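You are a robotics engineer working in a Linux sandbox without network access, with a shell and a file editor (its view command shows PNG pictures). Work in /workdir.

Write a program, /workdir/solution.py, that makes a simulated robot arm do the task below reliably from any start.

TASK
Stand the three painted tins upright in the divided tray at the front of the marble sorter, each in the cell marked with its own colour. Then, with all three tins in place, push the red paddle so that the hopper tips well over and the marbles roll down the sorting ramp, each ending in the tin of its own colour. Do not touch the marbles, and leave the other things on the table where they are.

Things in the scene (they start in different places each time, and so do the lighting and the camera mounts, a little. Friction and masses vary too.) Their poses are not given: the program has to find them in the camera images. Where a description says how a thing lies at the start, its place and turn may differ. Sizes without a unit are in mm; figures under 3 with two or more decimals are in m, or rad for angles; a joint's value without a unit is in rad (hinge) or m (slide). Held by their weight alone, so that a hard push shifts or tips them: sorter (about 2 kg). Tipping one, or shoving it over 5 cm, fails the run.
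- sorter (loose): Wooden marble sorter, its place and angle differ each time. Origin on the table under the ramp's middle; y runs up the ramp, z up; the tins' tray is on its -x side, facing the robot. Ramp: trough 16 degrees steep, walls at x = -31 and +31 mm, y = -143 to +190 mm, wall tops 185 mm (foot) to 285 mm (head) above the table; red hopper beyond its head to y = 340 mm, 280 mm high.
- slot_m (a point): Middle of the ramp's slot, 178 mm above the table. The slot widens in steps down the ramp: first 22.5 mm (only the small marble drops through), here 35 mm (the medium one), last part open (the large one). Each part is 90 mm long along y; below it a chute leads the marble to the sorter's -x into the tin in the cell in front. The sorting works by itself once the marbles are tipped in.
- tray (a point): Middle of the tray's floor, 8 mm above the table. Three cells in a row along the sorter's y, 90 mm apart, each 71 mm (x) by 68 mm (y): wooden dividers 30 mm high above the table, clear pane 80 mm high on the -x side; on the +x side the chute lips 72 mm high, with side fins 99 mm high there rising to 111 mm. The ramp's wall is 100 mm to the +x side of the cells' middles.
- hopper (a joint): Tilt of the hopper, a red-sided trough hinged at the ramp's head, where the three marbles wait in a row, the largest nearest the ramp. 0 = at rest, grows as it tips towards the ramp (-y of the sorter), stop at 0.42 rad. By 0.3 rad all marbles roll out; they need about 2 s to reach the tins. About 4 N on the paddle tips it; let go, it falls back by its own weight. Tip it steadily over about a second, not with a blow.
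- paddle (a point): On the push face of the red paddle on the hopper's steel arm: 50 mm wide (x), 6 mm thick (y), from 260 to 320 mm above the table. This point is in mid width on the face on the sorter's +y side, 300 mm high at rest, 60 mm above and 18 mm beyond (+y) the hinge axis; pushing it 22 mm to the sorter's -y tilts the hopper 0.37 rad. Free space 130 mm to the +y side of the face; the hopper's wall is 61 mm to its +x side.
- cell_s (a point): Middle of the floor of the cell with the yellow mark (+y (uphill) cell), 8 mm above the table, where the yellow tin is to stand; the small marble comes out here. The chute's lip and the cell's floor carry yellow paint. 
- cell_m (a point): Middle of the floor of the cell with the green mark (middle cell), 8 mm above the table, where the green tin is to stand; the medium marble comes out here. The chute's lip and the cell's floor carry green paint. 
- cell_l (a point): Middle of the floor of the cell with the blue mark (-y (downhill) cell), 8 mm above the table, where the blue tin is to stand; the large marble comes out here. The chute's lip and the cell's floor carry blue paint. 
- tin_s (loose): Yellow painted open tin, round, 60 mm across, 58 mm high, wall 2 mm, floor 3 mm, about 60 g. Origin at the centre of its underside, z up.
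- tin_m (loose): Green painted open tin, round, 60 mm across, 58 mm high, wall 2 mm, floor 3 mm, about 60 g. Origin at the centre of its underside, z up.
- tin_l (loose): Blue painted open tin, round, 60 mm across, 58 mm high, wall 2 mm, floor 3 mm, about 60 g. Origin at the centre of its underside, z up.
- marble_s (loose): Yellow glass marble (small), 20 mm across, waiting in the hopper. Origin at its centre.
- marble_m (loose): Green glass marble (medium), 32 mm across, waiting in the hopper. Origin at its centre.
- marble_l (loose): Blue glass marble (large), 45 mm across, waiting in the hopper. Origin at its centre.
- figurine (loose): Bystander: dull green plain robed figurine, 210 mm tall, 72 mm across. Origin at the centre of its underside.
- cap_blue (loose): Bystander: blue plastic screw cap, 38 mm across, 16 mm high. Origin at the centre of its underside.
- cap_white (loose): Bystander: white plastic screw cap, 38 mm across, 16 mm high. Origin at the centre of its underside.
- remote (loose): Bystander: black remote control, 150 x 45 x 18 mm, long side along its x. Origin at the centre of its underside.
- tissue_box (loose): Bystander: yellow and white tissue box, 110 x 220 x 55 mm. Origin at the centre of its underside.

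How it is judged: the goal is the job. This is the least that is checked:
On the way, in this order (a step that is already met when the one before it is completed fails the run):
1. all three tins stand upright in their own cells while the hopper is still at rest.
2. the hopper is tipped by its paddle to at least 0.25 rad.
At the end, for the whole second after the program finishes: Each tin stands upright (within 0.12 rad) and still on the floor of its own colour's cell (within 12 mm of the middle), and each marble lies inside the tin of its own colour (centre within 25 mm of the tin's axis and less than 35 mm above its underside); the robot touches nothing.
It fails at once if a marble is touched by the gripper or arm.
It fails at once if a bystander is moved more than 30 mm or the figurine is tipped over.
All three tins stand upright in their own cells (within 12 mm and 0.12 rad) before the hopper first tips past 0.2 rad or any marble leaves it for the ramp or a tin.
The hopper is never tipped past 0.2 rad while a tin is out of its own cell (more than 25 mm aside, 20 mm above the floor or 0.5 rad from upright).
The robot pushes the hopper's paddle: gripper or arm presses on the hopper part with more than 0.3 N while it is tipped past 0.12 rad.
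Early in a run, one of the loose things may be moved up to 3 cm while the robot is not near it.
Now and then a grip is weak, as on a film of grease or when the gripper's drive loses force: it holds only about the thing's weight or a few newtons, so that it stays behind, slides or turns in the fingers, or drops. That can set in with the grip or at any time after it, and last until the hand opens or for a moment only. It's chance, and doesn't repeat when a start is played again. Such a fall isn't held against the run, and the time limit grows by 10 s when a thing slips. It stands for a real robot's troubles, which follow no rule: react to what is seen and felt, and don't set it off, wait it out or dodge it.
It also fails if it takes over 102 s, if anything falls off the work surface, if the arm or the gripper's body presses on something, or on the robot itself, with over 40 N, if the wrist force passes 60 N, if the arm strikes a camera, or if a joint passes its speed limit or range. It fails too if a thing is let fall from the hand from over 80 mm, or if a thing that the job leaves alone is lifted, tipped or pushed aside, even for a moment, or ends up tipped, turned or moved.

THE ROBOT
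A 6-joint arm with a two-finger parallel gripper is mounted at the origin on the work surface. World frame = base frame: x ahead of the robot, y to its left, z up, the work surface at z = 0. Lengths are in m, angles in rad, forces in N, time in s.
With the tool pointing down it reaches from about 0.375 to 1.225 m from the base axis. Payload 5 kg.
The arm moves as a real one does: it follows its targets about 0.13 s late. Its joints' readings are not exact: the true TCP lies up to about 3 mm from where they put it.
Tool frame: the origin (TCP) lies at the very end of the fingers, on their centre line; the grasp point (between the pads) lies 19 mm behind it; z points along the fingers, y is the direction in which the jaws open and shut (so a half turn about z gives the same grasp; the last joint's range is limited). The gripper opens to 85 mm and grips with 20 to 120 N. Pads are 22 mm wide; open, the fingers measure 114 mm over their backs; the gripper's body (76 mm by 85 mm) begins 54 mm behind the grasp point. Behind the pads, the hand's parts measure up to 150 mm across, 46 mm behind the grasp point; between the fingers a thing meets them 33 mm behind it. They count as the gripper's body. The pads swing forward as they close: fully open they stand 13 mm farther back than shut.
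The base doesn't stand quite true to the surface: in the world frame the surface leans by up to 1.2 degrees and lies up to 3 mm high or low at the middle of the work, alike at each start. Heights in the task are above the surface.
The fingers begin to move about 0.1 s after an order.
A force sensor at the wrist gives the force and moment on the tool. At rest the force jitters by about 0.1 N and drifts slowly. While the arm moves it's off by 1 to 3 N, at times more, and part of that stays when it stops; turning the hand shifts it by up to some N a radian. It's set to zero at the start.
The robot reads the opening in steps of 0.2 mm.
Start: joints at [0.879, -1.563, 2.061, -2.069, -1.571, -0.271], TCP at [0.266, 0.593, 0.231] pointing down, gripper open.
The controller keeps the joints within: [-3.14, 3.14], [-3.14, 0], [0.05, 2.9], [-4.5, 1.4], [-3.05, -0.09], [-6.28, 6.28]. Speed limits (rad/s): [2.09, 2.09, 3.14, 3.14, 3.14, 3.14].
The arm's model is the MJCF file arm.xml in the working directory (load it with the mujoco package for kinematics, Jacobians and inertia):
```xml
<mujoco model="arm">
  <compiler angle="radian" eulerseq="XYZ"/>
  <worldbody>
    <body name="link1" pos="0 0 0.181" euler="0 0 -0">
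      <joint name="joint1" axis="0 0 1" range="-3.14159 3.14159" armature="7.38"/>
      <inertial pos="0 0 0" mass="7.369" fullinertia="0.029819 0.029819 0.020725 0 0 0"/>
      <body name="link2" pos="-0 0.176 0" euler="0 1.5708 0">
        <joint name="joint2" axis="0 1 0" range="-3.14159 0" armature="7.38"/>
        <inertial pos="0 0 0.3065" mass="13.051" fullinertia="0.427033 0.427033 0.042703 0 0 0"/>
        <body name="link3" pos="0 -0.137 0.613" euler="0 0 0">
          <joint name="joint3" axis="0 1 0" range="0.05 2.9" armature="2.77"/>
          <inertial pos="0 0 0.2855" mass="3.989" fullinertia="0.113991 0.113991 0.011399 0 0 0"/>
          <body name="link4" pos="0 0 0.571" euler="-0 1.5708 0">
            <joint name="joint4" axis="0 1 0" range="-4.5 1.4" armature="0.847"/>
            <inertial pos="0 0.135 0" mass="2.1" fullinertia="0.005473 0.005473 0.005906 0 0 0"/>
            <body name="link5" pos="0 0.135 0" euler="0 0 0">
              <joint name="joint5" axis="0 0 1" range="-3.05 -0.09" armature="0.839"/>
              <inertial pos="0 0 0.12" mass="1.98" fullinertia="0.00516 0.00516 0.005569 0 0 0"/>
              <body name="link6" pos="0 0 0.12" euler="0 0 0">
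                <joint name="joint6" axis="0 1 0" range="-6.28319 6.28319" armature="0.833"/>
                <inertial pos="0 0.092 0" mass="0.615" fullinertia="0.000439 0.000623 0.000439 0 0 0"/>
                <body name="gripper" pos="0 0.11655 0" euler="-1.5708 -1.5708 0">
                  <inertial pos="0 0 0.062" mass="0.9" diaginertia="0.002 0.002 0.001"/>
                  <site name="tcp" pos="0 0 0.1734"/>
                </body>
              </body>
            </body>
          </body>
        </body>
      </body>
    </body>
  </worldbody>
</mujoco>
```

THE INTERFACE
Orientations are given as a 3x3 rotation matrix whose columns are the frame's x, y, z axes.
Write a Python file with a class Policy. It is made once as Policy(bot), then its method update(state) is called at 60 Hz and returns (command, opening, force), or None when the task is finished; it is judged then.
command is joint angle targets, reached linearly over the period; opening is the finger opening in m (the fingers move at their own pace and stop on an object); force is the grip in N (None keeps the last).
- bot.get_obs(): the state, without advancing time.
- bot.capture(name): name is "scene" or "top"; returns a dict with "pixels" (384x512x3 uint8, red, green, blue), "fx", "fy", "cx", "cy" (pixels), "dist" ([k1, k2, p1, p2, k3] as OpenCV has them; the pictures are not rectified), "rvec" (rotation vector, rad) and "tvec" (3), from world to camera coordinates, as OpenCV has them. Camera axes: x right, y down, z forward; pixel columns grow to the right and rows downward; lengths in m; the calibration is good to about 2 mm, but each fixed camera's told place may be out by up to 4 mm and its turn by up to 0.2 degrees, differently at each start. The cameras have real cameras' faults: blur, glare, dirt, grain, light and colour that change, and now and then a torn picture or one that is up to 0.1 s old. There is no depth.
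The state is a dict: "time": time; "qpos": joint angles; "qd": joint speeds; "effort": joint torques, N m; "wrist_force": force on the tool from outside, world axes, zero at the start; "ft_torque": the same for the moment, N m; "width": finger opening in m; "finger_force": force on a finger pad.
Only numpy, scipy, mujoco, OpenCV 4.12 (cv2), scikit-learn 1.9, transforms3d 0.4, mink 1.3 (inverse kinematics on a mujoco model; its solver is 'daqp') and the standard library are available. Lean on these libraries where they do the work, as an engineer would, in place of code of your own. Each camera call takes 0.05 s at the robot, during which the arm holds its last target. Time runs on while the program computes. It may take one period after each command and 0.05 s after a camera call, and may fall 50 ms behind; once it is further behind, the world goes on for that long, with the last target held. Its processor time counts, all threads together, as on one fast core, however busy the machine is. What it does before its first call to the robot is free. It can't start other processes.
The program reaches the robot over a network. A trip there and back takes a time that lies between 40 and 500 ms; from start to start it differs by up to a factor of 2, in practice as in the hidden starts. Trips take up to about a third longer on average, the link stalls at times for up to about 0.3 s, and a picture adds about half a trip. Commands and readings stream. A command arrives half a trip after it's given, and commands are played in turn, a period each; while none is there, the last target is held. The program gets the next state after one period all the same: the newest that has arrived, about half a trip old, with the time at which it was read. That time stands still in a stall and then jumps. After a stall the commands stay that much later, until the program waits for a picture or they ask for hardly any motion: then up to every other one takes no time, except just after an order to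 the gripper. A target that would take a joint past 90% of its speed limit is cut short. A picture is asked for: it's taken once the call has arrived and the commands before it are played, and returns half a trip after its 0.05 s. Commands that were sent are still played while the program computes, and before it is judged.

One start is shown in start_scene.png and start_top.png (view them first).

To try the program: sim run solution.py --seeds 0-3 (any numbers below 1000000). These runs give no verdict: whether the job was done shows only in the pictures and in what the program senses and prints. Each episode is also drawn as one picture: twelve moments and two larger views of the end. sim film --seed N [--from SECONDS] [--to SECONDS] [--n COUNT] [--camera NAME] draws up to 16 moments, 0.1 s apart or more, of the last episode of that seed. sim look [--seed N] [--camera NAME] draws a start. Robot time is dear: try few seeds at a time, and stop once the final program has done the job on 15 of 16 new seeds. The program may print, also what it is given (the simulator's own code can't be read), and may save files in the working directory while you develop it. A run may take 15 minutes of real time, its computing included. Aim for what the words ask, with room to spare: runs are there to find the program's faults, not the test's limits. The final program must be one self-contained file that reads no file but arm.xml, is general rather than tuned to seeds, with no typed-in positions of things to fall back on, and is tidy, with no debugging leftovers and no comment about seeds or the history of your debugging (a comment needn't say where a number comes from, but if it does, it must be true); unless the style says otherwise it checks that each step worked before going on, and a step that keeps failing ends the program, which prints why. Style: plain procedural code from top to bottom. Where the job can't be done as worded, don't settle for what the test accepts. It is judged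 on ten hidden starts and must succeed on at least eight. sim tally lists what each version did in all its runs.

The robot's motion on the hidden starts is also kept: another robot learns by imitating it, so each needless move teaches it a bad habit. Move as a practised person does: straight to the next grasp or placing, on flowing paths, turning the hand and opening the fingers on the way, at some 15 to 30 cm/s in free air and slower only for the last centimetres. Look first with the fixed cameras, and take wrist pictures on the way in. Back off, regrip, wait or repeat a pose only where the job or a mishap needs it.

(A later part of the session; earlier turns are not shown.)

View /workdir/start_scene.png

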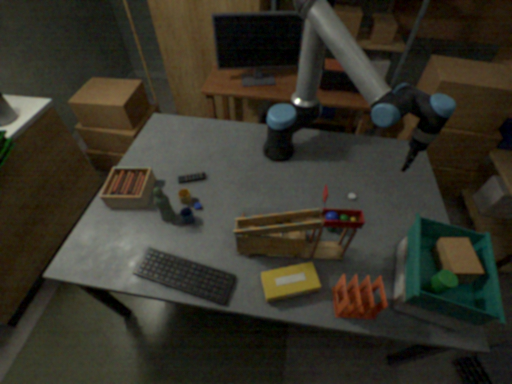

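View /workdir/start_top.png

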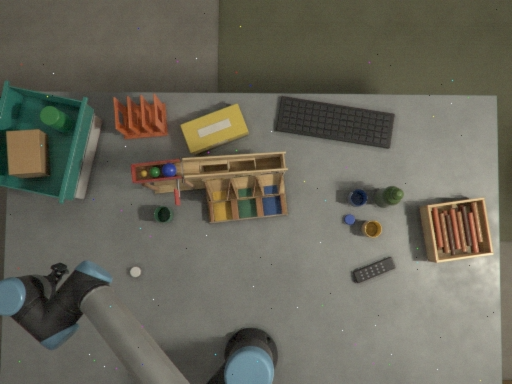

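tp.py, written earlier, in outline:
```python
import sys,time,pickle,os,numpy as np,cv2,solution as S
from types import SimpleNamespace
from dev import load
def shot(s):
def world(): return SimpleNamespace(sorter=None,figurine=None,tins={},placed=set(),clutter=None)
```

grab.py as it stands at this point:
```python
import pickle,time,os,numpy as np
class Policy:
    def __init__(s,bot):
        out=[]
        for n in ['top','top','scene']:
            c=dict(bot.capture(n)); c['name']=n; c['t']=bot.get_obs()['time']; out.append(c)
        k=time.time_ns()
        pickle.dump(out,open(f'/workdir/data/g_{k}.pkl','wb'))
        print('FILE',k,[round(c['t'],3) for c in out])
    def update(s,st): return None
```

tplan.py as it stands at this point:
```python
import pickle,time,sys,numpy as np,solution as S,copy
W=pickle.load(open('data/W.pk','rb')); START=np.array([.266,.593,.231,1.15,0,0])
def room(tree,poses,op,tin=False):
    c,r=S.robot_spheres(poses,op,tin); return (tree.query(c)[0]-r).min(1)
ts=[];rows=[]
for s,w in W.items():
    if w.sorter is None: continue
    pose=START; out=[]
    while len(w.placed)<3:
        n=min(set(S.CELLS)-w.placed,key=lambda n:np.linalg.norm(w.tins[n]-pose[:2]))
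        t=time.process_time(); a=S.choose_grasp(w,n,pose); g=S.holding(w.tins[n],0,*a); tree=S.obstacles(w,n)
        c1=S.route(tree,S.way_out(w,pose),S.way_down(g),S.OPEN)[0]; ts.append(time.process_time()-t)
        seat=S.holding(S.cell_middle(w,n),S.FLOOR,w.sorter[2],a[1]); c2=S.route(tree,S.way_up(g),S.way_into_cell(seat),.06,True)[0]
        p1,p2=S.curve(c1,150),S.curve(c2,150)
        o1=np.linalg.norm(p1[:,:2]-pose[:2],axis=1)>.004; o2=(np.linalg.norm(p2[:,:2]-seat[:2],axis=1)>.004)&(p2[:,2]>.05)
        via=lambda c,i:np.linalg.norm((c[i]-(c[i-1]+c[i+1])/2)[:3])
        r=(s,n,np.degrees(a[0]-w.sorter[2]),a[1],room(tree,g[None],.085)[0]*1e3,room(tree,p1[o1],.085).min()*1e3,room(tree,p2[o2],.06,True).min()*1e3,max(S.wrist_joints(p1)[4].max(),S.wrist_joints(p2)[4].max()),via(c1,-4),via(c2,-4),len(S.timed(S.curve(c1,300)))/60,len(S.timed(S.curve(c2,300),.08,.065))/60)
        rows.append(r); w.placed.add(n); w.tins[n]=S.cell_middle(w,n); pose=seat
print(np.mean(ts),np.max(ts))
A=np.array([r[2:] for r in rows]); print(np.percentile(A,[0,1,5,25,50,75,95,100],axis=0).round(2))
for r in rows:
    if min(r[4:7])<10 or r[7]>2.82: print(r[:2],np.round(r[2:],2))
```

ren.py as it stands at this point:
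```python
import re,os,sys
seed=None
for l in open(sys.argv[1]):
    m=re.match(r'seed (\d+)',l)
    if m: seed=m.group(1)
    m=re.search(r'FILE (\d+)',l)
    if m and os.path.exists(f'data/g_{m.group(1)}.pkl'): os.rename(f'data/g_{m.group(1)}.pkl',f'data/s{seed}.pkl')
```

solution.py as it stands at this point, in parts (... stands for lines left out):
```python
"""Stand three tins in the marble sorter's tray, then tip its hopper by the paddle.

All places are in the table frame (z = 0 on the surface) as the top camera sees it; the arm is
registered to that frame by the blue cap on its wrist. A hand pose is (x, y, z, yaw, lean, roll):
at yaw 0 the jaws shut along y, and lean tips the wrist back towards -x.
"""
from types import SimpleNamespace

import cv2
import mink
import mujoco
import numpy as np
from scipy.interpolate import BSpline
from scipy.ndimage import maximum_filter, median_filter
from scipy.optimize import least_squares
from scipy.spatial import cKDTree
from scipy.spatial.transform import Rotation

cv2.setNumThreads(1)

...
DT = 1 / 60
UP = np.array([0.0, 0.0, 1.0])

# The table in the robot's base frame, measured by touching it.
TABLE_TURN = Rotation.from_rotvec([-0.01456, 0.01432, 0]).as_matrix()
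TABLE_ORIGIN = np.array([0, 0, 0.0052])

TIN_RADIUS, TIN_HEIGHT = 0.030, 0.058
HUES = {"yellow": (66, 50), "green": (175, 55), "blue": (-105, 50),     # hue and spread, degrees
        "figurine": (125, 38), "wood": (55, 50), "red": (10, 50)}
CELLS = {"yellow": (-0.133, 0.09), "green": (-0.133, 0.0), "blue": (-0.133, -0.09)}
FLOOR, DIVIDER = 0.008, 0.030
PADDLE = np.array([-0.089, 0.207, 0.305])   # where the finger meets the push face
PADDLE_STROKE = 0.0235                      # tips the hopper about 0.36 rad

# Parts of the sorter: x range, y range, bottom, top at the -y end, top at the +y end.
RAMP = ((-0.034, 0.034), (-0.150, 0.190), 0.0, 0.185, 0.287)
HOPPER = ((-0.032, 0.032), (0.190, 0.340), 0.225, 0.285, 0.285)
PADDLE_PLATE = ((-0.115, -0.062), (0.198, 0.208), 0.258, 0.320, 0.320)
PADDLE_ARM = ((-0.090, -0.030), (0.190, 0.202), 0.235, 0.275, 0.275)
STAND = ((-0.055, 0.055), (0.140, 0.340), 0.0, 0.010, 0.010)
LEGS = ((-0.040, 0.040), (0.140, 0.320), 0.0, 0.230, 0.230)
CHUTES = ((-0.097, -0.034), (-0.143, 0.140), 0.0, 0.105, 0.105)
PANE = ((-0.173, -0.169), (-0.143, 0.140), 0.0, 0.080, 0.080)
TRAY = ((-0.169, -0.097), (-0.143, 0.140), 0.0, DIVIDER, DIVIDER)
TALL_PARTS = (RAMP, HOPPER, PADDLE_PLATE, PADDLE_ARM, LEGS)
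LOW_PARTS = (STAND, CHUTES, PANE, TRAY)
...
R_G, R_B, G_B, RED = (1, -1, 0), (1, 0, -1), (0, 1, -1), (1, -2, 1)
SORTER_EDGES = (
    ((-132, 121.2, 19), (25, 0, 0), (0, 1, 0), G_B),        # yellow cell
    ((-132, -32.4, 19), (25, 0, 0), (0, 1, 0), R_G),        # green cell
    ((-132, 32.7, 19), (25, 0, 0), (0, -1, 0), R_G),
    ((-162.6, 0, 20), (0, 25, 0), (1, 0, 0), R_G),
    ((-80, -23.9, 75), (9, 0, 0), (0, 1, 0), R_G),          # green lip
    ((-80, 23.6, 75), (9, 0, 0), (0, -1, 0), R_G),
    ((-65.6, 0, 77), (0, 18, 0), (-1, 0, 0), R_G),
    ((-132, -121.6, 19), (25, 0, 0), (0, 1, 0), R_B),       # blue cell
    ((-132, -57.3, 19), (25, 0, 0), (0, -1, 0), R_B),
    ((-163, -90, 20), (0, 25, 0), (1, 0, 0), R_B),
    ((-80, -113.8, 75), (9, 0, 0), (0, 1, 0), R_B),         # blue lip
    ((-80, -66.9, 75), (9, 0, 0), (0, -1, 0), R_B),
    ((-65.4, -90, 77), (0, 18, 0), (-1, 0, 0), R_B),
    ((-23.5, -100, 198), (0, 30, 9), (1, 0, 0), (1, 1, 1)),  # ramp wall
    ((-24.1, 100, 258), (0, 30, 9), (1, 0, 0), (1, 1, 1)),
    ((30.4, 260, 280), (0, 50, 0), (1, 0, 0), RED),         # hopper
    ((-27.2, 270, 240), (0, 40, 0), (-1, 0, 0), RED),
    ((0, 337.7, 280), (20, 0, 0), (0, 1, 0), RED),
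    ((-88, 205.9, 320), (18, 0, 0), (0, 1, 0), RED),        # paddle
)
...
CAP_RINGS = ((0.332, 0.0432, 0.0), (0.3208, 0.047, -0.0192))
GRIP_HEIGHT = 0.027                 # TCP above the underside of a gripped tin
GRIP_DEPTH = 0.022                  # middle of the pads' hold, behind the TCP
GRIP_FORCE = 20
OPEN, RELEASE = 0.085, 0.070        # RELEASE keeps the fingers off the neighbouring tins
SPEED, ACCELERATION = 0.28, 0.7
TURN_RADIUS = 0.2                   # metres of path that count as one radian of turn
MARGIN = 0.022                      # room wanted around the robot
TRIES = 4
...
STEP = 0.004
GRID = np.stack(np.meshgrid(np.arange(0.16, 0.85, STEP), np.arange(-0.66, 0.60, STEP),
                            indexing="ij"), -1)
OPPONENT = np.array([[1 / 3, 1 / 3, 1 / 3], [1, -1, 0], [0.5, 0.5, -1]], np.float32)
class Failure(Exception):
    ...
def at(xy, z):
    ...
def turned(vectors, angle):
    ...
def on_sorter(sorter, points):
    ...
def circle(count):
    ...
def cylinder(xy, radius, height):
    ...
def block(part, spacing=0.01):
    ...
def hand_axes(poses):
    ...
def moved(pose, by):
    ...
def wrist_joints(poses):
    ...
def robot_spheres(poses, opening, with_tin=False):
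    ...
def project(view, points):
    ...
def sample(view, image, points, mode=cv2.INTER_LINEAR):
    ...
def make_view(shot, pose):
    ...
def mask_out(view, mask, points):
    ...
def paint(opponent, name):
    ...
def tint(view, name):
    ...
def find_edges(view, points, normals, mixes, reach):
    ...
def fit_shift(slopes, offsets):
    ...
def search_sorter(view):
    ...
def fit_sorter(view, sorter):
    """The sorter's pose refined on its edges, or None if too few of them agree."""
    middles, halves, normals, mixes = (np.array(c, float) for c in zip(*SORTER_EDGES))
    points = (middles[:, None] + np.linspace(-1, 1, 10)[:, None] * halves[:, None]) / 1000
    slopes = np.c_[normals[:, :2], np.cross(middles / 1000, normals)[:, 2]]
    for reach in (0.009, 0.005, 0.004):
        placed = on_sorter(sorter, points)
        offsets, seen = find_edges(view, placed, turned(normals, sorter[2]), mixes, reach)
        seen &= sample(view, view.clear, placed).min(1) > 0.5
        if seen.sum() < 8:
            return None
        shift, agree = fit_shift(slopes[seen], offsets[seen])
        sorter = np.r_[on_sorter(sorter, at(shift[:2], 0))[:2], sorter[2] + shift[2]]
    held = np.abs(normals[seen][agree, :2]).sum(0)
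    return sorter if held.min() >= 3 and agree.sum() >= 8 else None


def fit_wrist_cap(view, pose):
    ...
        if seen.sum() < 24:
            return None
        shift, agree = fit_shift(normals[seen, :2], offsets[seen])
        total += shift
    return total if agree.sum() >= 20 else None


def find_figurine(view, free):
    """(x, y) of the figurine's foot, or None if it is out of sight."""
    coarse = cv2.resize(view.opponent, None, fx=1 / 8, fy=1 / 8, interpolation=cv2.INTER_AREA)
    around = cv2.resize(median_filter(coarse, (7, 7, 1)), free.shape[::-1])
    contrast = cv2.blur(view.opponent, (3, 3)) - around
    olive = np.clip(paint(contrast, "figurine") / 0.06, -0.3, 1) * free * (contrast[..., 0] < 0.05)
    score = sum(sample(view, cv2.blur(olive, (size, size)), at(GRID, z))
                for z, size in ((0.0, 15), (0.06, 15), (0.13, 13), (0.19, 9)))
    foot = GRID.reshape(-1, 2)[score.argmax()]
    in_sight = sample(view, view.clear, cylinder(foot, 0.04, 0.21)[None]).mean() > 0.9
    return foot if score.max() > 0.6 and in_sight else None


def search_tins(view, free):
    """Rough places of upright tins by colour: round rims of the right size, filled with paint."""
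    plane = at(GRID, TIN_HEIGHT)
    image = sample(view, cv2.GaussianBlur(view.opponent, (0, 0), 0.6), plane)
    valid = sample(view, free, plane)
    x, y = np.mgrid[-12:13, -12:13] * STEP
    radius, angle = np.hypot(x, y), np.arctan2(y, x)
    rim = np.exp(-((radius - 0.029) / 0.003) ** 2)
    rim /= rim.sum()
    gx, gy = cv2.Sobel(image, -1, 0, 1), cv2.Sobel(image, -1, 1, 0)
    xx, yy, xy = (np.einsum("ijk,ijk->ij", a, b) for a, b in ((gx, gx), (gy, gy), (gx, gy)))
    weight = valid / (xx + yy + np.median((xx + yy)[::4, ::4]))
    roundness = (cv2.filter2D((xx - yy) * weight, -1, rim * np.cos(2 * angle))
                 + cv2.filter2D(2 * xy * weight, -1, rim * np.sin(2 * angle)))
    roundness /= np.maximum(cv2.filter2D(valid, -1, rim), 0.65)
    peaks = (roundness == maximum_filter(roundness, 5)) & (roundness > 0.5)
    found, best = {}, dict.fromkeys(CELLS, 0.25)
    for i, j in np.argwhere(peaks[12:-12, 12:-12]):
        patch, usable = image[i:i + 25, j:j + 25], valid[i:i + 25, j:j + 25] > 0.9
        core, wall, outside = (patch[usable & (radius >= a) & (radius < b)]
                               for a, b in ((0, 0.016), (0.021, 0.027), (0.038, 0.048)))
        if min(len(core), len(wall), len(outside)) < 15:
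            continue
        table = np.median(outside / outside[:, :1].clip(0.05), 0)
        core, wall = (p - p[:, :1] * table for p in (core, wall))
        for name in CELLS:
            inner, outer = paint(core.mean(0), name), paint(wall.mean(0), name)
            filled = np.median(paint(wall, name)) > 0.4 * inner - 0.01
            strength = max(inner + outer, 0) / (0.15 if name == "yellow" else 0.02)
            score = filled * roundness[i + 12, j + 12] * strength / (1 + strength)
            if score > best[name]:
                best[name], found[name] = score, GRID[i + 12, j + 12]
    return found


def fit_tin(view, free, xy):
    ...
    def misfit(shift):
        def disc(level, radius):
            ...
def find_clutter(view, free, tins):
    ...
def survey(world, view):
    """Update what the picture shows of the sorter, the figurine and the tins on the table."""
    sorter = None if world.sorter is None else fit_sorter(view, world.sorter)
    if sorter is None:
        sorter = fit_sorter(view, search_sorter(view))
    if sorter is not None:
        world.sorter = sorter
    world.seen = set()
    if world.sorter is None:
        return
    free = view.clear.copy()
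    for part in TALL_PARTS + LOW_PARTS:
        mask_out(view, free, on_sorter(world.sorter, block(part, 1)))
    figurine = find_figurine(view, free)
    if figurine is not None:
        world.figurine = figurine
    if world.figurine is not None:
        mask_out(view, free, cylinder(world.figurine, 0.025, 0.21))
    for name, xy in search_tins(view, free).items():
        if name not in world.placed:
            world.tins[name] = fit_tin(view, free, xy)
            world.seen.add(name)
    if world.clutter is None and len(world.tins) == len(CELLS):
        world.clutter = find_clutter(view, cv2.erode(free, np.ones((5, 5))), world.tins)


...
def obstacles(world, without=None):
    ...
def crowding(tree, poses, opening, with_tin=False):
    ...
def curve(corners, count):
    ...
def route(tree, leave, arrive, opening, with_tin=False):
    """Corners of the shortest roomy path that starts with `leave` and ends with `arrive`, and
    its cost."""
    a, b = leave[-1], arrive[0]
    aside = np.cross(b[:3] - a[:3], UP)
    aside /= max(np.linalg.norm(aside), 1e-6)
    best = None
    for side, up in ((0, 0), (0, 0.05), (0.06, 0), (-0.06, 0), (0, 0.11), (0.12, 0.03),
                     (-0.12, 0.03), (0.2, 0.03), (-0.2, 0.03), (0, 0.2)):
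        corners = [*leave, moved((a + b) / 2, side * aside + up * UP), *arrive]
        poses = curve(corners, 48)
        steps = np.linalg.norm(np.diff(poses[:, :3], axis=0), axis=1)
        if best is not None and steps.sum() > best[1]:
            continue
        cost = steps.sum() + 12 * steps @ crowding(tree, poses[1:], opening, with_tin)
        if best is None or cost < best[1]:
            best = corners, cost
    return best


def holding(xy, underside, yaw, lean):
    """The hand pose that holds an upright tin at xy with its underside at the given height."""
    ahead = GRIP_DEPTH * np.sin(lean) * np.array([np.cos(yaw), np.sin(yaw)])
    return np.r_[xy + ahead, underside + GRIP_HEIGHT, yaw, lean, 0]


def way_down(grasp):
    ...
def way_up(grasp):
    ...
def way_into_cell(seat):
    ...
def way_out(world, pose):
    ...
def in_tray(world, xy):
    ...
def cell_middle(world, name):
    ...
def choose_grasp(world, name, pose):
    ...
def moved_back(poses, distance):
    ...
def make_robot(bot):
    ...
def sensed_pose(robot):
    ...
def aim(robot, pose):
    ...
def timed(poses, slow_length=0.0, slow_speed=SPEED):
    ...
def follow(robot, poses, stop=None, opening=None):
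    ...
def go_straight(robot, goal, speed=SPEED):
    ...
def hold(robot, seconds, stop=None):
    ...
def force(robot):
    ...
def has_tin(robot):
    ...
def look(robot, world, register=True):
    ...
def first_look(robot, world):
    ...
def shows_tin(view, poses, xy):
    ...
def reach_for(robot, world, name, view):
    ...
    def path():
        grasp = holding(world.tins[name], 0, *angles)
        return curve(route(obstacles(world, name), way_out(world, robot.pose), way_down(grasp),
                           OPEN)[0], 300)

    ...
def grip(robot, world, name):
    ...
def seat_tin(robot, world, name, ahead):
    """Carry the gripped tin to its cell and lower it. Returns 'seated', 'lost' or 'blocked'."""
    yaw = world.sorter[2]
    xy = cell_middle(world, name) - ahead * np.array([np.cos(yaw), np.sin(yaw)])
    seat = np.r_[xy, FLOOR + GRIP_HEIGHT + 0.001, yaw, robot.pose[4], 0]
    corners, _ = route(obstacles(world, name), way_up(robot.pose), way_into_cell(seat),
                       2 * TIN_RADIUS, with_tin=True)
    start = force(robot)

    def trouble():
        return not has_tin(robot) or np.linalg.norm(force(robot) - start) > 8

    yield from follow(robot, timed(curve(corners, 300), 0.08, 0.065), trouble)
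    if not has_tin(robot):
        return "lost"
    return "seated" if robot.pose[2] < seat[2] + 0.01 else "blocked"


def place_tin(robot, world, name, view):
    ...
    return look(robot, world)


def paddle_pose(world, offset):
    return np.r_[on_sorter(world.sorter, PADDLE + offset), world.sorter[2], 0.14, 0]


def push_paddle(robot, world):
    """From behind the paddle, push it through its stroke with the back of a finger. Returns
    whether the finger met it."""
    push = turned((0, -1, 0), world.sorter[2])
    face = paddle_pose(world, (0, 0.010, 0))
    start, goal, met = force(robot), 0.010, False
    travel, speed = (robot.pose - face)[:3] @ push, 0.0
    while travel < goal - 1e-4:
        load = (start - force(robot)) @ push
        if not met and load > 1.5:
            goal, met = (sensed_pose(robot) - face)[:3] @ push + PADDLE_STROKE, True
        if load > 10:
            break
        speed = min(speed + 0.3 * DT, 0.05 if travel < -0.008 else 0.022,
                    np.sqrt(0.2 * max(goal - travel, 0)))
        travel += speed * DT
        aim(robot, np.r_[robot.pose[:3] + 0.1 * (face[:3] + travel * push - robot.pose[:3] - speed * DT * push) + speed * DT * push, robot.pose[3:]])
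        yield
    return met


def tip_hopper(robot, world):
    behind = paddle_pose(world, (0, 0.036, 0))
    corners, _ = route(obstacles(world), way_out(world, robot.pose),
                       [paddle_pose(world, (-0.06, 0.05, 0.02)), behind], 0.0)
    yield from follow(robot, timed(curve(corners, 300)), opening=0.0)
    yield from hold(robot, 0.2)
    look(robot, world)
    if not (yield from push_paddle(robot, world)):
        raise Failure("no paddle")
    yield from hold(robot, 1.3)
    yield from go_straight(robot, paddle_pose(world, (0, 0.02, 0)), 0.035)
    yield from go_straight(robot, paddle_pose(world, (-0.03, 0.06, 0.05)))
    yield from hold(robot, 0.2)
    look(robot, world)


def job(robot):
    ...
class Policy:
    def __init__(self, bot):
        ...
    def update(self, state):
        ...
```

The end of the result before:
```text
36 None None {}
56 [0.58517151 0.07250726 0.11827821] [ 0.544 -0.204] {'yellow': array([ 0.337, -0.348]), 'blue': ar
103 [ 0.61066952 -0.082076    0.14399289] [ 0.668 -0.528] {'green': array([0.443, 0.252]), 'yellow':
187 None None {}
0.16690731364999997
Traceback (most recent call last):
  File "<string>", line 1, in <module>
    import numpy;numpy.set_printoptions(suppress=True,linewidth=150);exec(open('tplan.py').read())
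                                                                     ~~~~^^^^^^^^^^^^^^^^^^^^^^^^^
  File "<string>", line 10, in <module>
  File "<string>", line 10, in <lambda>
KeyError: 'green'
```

```bash
cd /workdir; cat > t5.py <<'E'
from tp import *
from scipy.ndimage import median_filter
W=pickle.load(open('data/W.pk','rb')); R=[]
for s,w in W.items():
    if w.sorter is None: continue
    v=S.make_view(shot(s),START); o=v.opponent
    coarse=cv2.resize(o,None,fx=1/8,fy=1/8,interpolation=cv2.INTER_AREA); c=o-cv2.resize(median_filter(coarse,(7,7,1)),(512,384))
    def h(xy,z):
        m=S.sample(v,c,S.at(xy+.018*S.circle(12),z)[None]).mean((0,1)); return np.degrees(np.arctan2(m[2],m[1]))%360,np.hypot(m[1],m[2])
    if s==56: print(s,h(w.figurine,.05),h(S.GRID.reshape(-1,2)[0]*0+[.58,-.43],.1)); cv2.imwrite('/tmp/a.png',draw(v,w,shot(s)['pixels']))
    elif 'green' in w.tins: R.append([*h(w.figurine,.1),*h(w.tins['green'],.04)])
print(np.percentile(R,[0,2,10,50,90,98,100],axis=0).round(2))
E
OMP_NUM_THREADS=1 python t5.py
```

View /tmp/a.png

```text
56 (np.float32(135.7429), np.float32(0.095899425)) (np.float32(92.28569), np.float32(0.1237324))
[[1.0550e+02 8.0000e-02 6.7920e+01 2.0000e-02]
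 [1.0821e+02 8.0000e-02 1.2601e+02 4.0000e-02]
 [1.1100e+02 1.2000e-01 1.4077e+02 6.0000e-02]
 [1.1617e+02 1.9000e-01 1.5640e+02 9.0000e-02]
 [1.2267e+02 2.3000e-01 1.7265e+02 1.2000e-01]
 [1.3163e+02 2.4000e-01 1.9213e+02 1.3000e-01]
 [1.3808e+02 2.5000e-01 2.2132e+02 1.4000e-01]]
```

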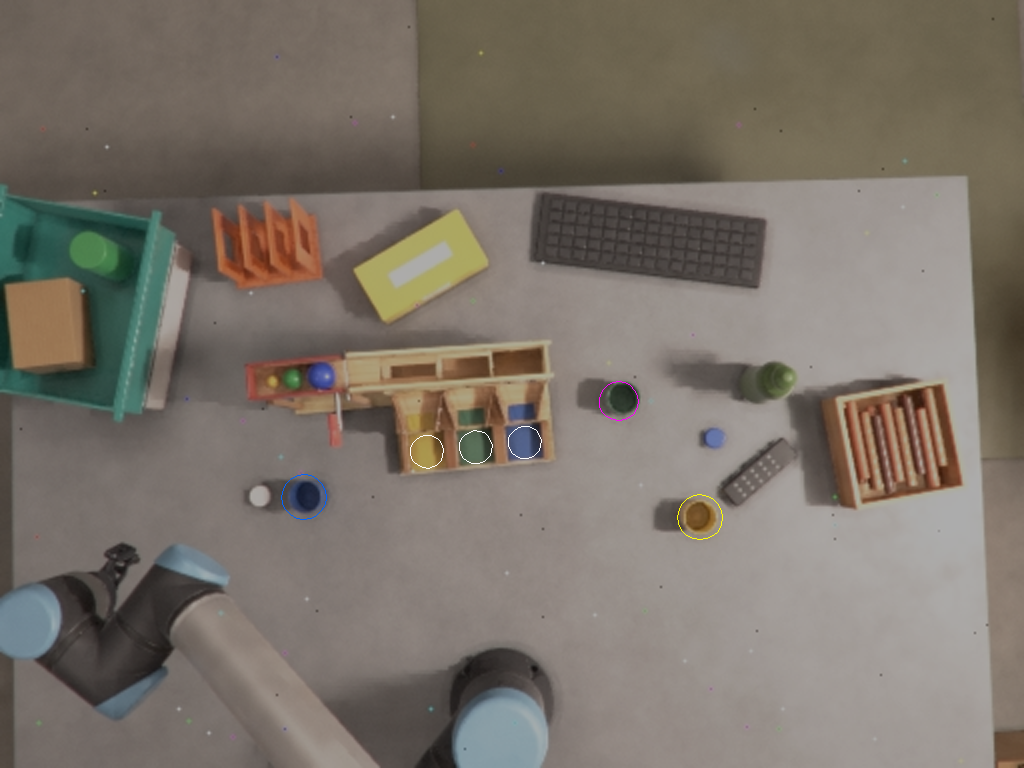

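```bash
cd /workdir; python - <<'E'
s=open('solution.py').read()
a=s.index('def find_figurine'); b=s.index('def search_tins')
s=s[:a]+'''def find_figurine(view, free, last):
    """(x, y) of the figurine's foot, sought near its last place if it has one, or None if it is
    out of sight."""
    smooth = cv2.blur(view.opponent, (3, 3))
    bare = np.float32(np.hypot(smooth[..., 1], smooth[..., 2]) < 0.09)[..., None]
    table = cv2.blur(smooth * bare, (61, 61)) / (cv2.blur(bare, (61, 61))[..., None] + 1e-3)
    contrast = smooth - table
    olive = np.clip(paint(contrast, "figurine") / 0.08, -0.3, 1) * free * (contrast[..., 0] < 0.05)
    feet = GRID if last is None else last + np.moveaxis(np.mgrid[-10:11, -10:11], 0, -1) * STEP
    score = sum(sample(view, cv2.blur(olive, (size, size)), at(feet, z))
                for z, size in ((0.0, 15), (0.06, 15), (0.13, 13), (0.19, 9)))
    foot = feet.reshape(-1, 2)[score.argmax()]
    in_sight = sample(view, view.clear, cylinder(foot, 0.04, 0.21)[None]).mean() > 0.95
    return foot if score.max() > 0.6 and in_sight else None


'''+s[b:]
s=s.replace("find_figurine(view, free)\n","find_figurine(view, free, world.figurine)\n").replace(", median_filter","").replace('"figurine": (125, 38)','"figurine": (120, 33)').replace('"green": (175, 55)','"green": (172, 55)')
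open('solution.py','w').write(s)
E
export OMP_NUM_THREADS=1; python tp.py | cut -c1-100| tail -30;python -c "import numpy;numpy.set_printoptions(suppress=True,linewidth=150);exec(open('tplan.py').read())"
```

```text
34 [ 5.96721706e-01 -1.41775353e-04  4.17928842e-02] [ 0.496 -0.464] {'blue': array([0.3  , 0.313]),
36 None None {}
72 None None {}
103 [ 0.61066952 -0.082076    0.14399289] [ 0.664 -0.524] {'green': array([0.443, 0.252]), 'yellow':
187 None None {}
0.189266639965
0.04982723287140415 0.11265185299999914
[[-75.     0.14  14.59  10.91   4.46   2.47   0.     0.     1.8    2.77]
 [-45.     0.14  17.86  14.9   13.     2.5    0.     0.     1.85   2.8 ]
 [-15.     0.14  19.57  18.81  16.58   2.55   0.     0.     1.96   2.88]
 [  0.     0.14  27.07  24.41  22.9    2.61   0.     0.     2.15   3.17]
 [  0.     0.14  56.02  35.2   29.15   2.66   0.     0.     2.42   3.43]
 [  0.     0.14 103.83  39.2   30.99   2.7    0.     0.06   2.67   3.7 ]
 [ 45.     0.19 174.87 161.08  33.19   2.75   0.06   0.12   3.13   4.08]
 [105.     0.42 254.06 245.45  36.3    2.84   0.2    0.2    3.62   5.  ]]
(95, 'yellow') [60.    0.14 18.94 18.94  7.72  2.64  0.    0.2   3.52  5.  ]
(154, 'blue') [ 0.    0.33 22.57 22.23 18.03  2.83  0.    0.    2.42  3.32]
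(154, 'yellow') [ 0.    0.14 58.13 24.13 19.7   2.83  0.06  0.12  2.25  3.83]
(171, 'yellow') [-30.     0.14  22.26  15.57   4.46   2.75   0.2    0.2    2.77   3.97]
(196, 'green') [-15.     0.33  17.11  16.55  12.32   2.84   0.     0.06   2.5    3.1 ]
(196, 'blue') [45.    0.14 27.29 27.29 17.22  2.84  0.    0.    2.25  3.  ]
```

```bash
cd /workdir; export OMP_NUM_THREADS=1; python - <<'E'
s=open('solution.py').read()
a=s.index('    best = None\n    for side, up'); b=s.index('def holding')
s=s[:a]+'''    best = None
    for share, (side, up) in product((0.5, 0.15, 0.85), DETOURS):
        corners = [*leave, moved(a + share * (b - a), side * aside + up * UP), *arrive]
        poses = curve(corners, 48)
        steps = np.linalg.norm(np.diff(poses[:, :3], axis=0), axis=1)
        cost = steps.sum() + 0.03 * (share != 0.5)
        if best is not None and cost > best[0]:
            continue
        aloft = np.linalg.norm(poses[1:, None, :2] - poses[[0, -1], :2], axis=2).min(1) > 0.01
        cost += 20 * (steps * aloft) @ crowding(tree, poses[1:], opening, with_tin)
        if best is None or cost < best[0]:
            best = cost, corners
    return curve(best[1], 300)


'''+s[b:]
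s=s.replace('''"""Corners of the shortest roomy path that starts with `leave` and ends with `arrive`, and
    its cost."""''','''"""Poses along a short, roomy path from the corners `leave` to the corners `arrive`."""''')
s=s.replace("from types import","from itertools import product\nfrom types import")
s=s.replace("TRIES = 4\n","DETOURS = ((0, 0), (0, 0.05), (0.06, 0), (-0.06, 0), (0, 0.11), (0.12, 0.03), (-0.12, 0.03),\n           (0, 0.18), (0.2, 0.03), (-0.2, 0.03))    # sideways and up from the straight line\nTRIES = 4\n")
s=s.replace('''        return curve(route(obstacles(world, name), way_out(world, robot.pose), way_down(grasp),
                           OPEN)[0], 300)''','''        return route(obstacles(world, name), way_out(world, robot.pose), way_down(grasp), OPEN)''')
s=s.replace("corners, _ = route","poses = route").replace("curve(corners, 300)","poses")
open('solution.py','w').write(s)
s=open('tplan.py').read()
s=s.replace("S.OPEN)[0]","S.OPEN)").replace(",True)[0]",",True)").replace("S.curve(c1,150),S.curve(c2,150)","c1[::2],c2[::2]").replace("via(c1,-4),via(c2,-4),","").replace("S.curve(c1,300)","c1").replace("S.curve(c2,300)","c2")
open('tplan.py','w').write(s)
E
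python -c "import numpy;numpy.set_printoptions(suppress=True,linewidth=150);exec(open('tplan.py').read())"
for s in 36 72 187; do sim run grab.py --seeds $s > grab.log; python ren.py grab.log; done;  python tp.py | cut -c1-100| tail -30
cat > t6.py <<'E'
from tp import *
for s in [36,72,187,11,22,0,2,9]:
    v=S.make_view(shot(s),START); p=S.search_sorter(v); q=S.fit_sorter(v,p); print(s,p,q)
D=[]
for s in range(24):
    v=S.make_view(load(s)[0],START);v2=S.make_view(load(s)[1],START); p=S.search_sorter(v); q=S.fit_sorter(v,p); q2=S.fit_sorter(v2,q); D.append(np.r_[p-q,q2-q]*1000)
print(np.abs(D).max(0),np.std(D,0))
E
python t6.py
```

```text
0.03388714455837567 0.17782084899999973
[[-75.     0.14  14.59  10.69  11.55   2.47   1.8    2.77]
 [-45.     0.14  17.86  16.53  16.07   2.5    1.85   2.8 ]
 [-15.     0.14  19.57  19.11  18.56   2.55   1.96   2.88]
 [  0.     0.14  27.07  24.7   23.97   2.61   2.15   3.17]
 [  0.     0.14  56.02  35.15  29.38   2.65   2.42   3.43]
 [  0.     0.14 103.83  39.47  30.62   2.7    2.67   3.7 ]
 [ 45.     0.19 174.87 161.22  33.41   2.75   3.13   4.05]
 [105.     0.42 254.06 245.54  36.86   2.84   3.62   4.88]]
(154, 'blue') [ 0.    0.33 22.57 22.23 18.03  2.83  2.42  3.37]
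(154, 'yellow') [ 0.    0.14 58.13 24.1  19.62  2.83  2.25  3.83]
(196, 'green') [-15.     0.33  17.11  16.55  12.32   2.84   2.5    3.1 ]
(196, 'blue') [45.    0.14 27.29 27.53 17.24  2.84  2.25  3.  ]
34 [ 5.96721706e-01 -1.41775353e-04  4.17928842e-02] [ 0.496 -0.464] {'blue': array([0.3  , 0.313]),
103 [ 0.61066952 -0.082076    0.14399289] [ 0.664 -0.524] {'green': array([0.443, 0.252]), 'yellow':
0.15782182746500006
36 [ 0.576  0.056 -0.03 ] [ 0.57897451  0.05217525 -0.02944563]
72 [ 0.572 -0.076  0.03 ] [ 0.57128831 -0.08074145  0.03193896]
187 [ 5.88000000e-01  5.55111512e-16 -6.00000000e-02] [ 0.5889856  -0.00107649 -0.05457507]
11 [ 0.588 -0.016 -0.12 ] [ 0.58038395 -0.0231613  -0.14285794]
22 [ 0.6   -0.016  0.03 ] [ 0.6047632  -0.01248117  0.04302972]
0 [ 0.568 -0.012 -0.15 ] [ 0.57031638 -0.01235674 -0.14866811]
2 [ 0.624 -0.016 -0.12 ] [ 0.62510103 -0.01593104 -0.12353069]
9 [0.64  0.036 0.06 ] [0.64616891 0.03755853 0.08069298]
[ 7.61605347  8.51343612 25.92268661  0.3574004   0.32820471  1.92606826] [ 3.63346893  3.55006996 13.19481164  0.11988227  0.15543247  0.7120366 ]
```

```bash
cd /workdir; sed -i 's/for reach in (0.009, 0.005, 0.004):/for reach in (0.014, 0.008, 0.004):/' solution.py; cat > wrap.py <<'E'
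import sys,types,pickle,time,copy,numpy as np
S=types.ModuleType('S'); exec(compile(open('/workdir/solution.py').read(),'solution.py','exec'),S.__dict__)
np.set_printoptions(suppress=True,precision=1,linewidth=170)
LOG=[];PICS=[];ID=time.time_ns()
def save(): pickle.dump((LOG,PICS),open(f'/workdir/data/r_{ID}.pkl','wb'))
_mv,_look,_cap=S.make_view,S.look,S.fit_wrist_cap
def mv(shot,pose): PICS.append(dict(shot=dict(shot),pose=pose.copy())); return _mv(shot,pose)
def cap(v,p): o=_cap(v,p); PICS[-1]['off']=o; return o
def look(robot,world,*a,**k):
    old=dict(world.tins); so=world.sorter; sh=robot.shift[:2].copy(); t=time.process_time(); v=_look(robot,world,*a,**k); p=PICS[-1]
    p.update(world=copy.deepcopy(world),t=robot.state['time'],shift=sh); o=p.get('off')
    print(f"t={p['t']:.1f} cpu={time.process_time()-t:.2f} cap",None if o is None else (o+sh)*1e3,'dS',None if so is None else (world.sorter-so)*1e3,{n:((world.tins[n]-old[n])*1e3).round(1).tolist() if n in old else world.tins[n].round(3).tolist() for n in world.seen})
    return v
S.make_view,S.look,S.fit_wrist_cap=mv,look,cap
def trace(name):
    f=getattr(S,name)
    def g(robot,*a,**k):
        r=yield from f(robot,*a,**k)
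        print(f"  {robot.state['time']:.1f} {name}",[x for x in a if isinstance(x,str)],'->',r if not isinstance(r,types.SimpleNamespace) else '','w',round(robot.state['width']*1e3,1),'ff',round(robot.state['finger_force'],1),'ang',robot.pose[3:5].round(2).tolist()); return r
    setattr(S,name,g)
for n in ['reach_for','grip','seat_tin','push_paddle','set_down','stand_up']:
    if hasattr(S,n): trace(n)
class Policy(S.Policy):
    def update(s,st):
        r=super().update(st); LOG.append((dict(st),s.robot.pose.copy(),s.robot.opening,s.robot.shift.copy()))
        if r is None or np.linalg.norm(st['wrist_force'])>45 and len(LOG)%10==0: save(); print('FILE',ID)
        return r
E
cat > go.sh <<'E'
#!/bin/bash
sim run ${2:-wrap.py} --seeds $1 | tee last.log | grep -v FILE
python - <<'P'
import re,os
for l in open('last.log'):
    m=re.match(r'seed (\d+)',l)
    if m: seed=m.group(1)
    m=re.search(r'FILE (\d+)',l)
    if m and os.path.exists(f'data/r_{m.group(1)}.pkl'): os.rename(f'data/r_{m.group(1)}.pkl',f'data/run{seed}.pkl')
P
E
chmod +x go.sh; ./go.sh 7
```

```text
seed 7: ran (30.02 s, 0.18 s of it while the program computed)
  peaks (forces smoothed over 0.04 s; joint_speed as a share of its limit): {'wrist_N': 5.84, 'joint_speed': 0.32}
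  printed:
    t=0.0 cpu=0.20 cap None dS None {'blue': [0.607, -0.275], 'green': [0.496, -0.33], 'yellow': [0.433, 0.244]}
    t=2.3 cpu=0.06 cap [-2.4 -2.7] dS [-0.1  0.   0.2] {'blue': [0.0, -0.0], 'green': [0.0, 0.0], 'yellow': [-0.0, -0.0]}
      4.0 reach_for ['yellow'] -> True w 84.9 ff 0.0 ang [-0.08, 0.14]
    t=4.3 cpu=0.08 cap [-2.5 -2.9] dS [ 0.1 -0.1  0.2] {'green': [0.0, -0.0], 'blue': [22.6, 8.2]}
      4.5 grip ['yellow'] -> -0.0030440214836518465 w 58.5 ff 21.5 ang [-0.08, 0.14]
      7.3 seat_tin ['yellow'] -> seated w 58.5 ff 21.6 ang [-0.08, 0.14]
    t=7.6 cpu=0.06 cap [-2.3 -2. ] dS [-0.1 -0.  -1.5] {'green': [-0.0, 0.0], 'blue': [-0.0, -0.0]}
      11.0 reach_for ['blue'] -> True w 84.9 ff 0.0 ang [-0.08, 0.14]
    t=11.2 cpu=0.05 cap [-0.5  0. ] dS [0.1 0.2 0.7] {}
      11.7 grip ['blue'] -> -0.0038995385259630393 w 60.2 ff 21.4 ang [-0.08, 0.14]
      14.9 seat_tin ['blue'] -> seated w 60.2 ff 21.8 ang [-0.08, 0.14]
    t=15.1 cpu=0.07 cap [ 0.1 -1. ] dS [-0.  -0.3  1.1] {'green': [-0.0, 0.1]}
      17.9 reach_for ['green'] -> True w 84.9 ff 0.0 ang [-0.08, 0.14]
    t=18.1 cpu=0.05 cap [ 0.7 -0.4] dS [0.1 0.1 0.3] {}
      18.4 grip ['green'] -> -0.003721164701823204 w 58.9 ff 21.3 ang [-0.08, 0.14]
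      21.9 seat_tin ['green'] -> seated w 58.9 ff 21.7 ang [-0.08, 0.14]
    t=22.2 cpu=0.06 cap [-1. -1.] dS [ 0.1  0.4 -1. ] {}
    t=24.7 cpu=0.05 cap [-3.4 -1.3] dS [ 0.2 -0.1  0.3] {}
      25.9 push_paddle [] -> True w -0.0 ff 1.5 ang [-0.08, 0.14]
    t=28.4 cpu=0.05 cap [-3.  -2.4] dS [-0.3 -0.1 -0. ] {}
seed 7 drawn, picture: /workdir/pics/film_34_7.png
1 run
```

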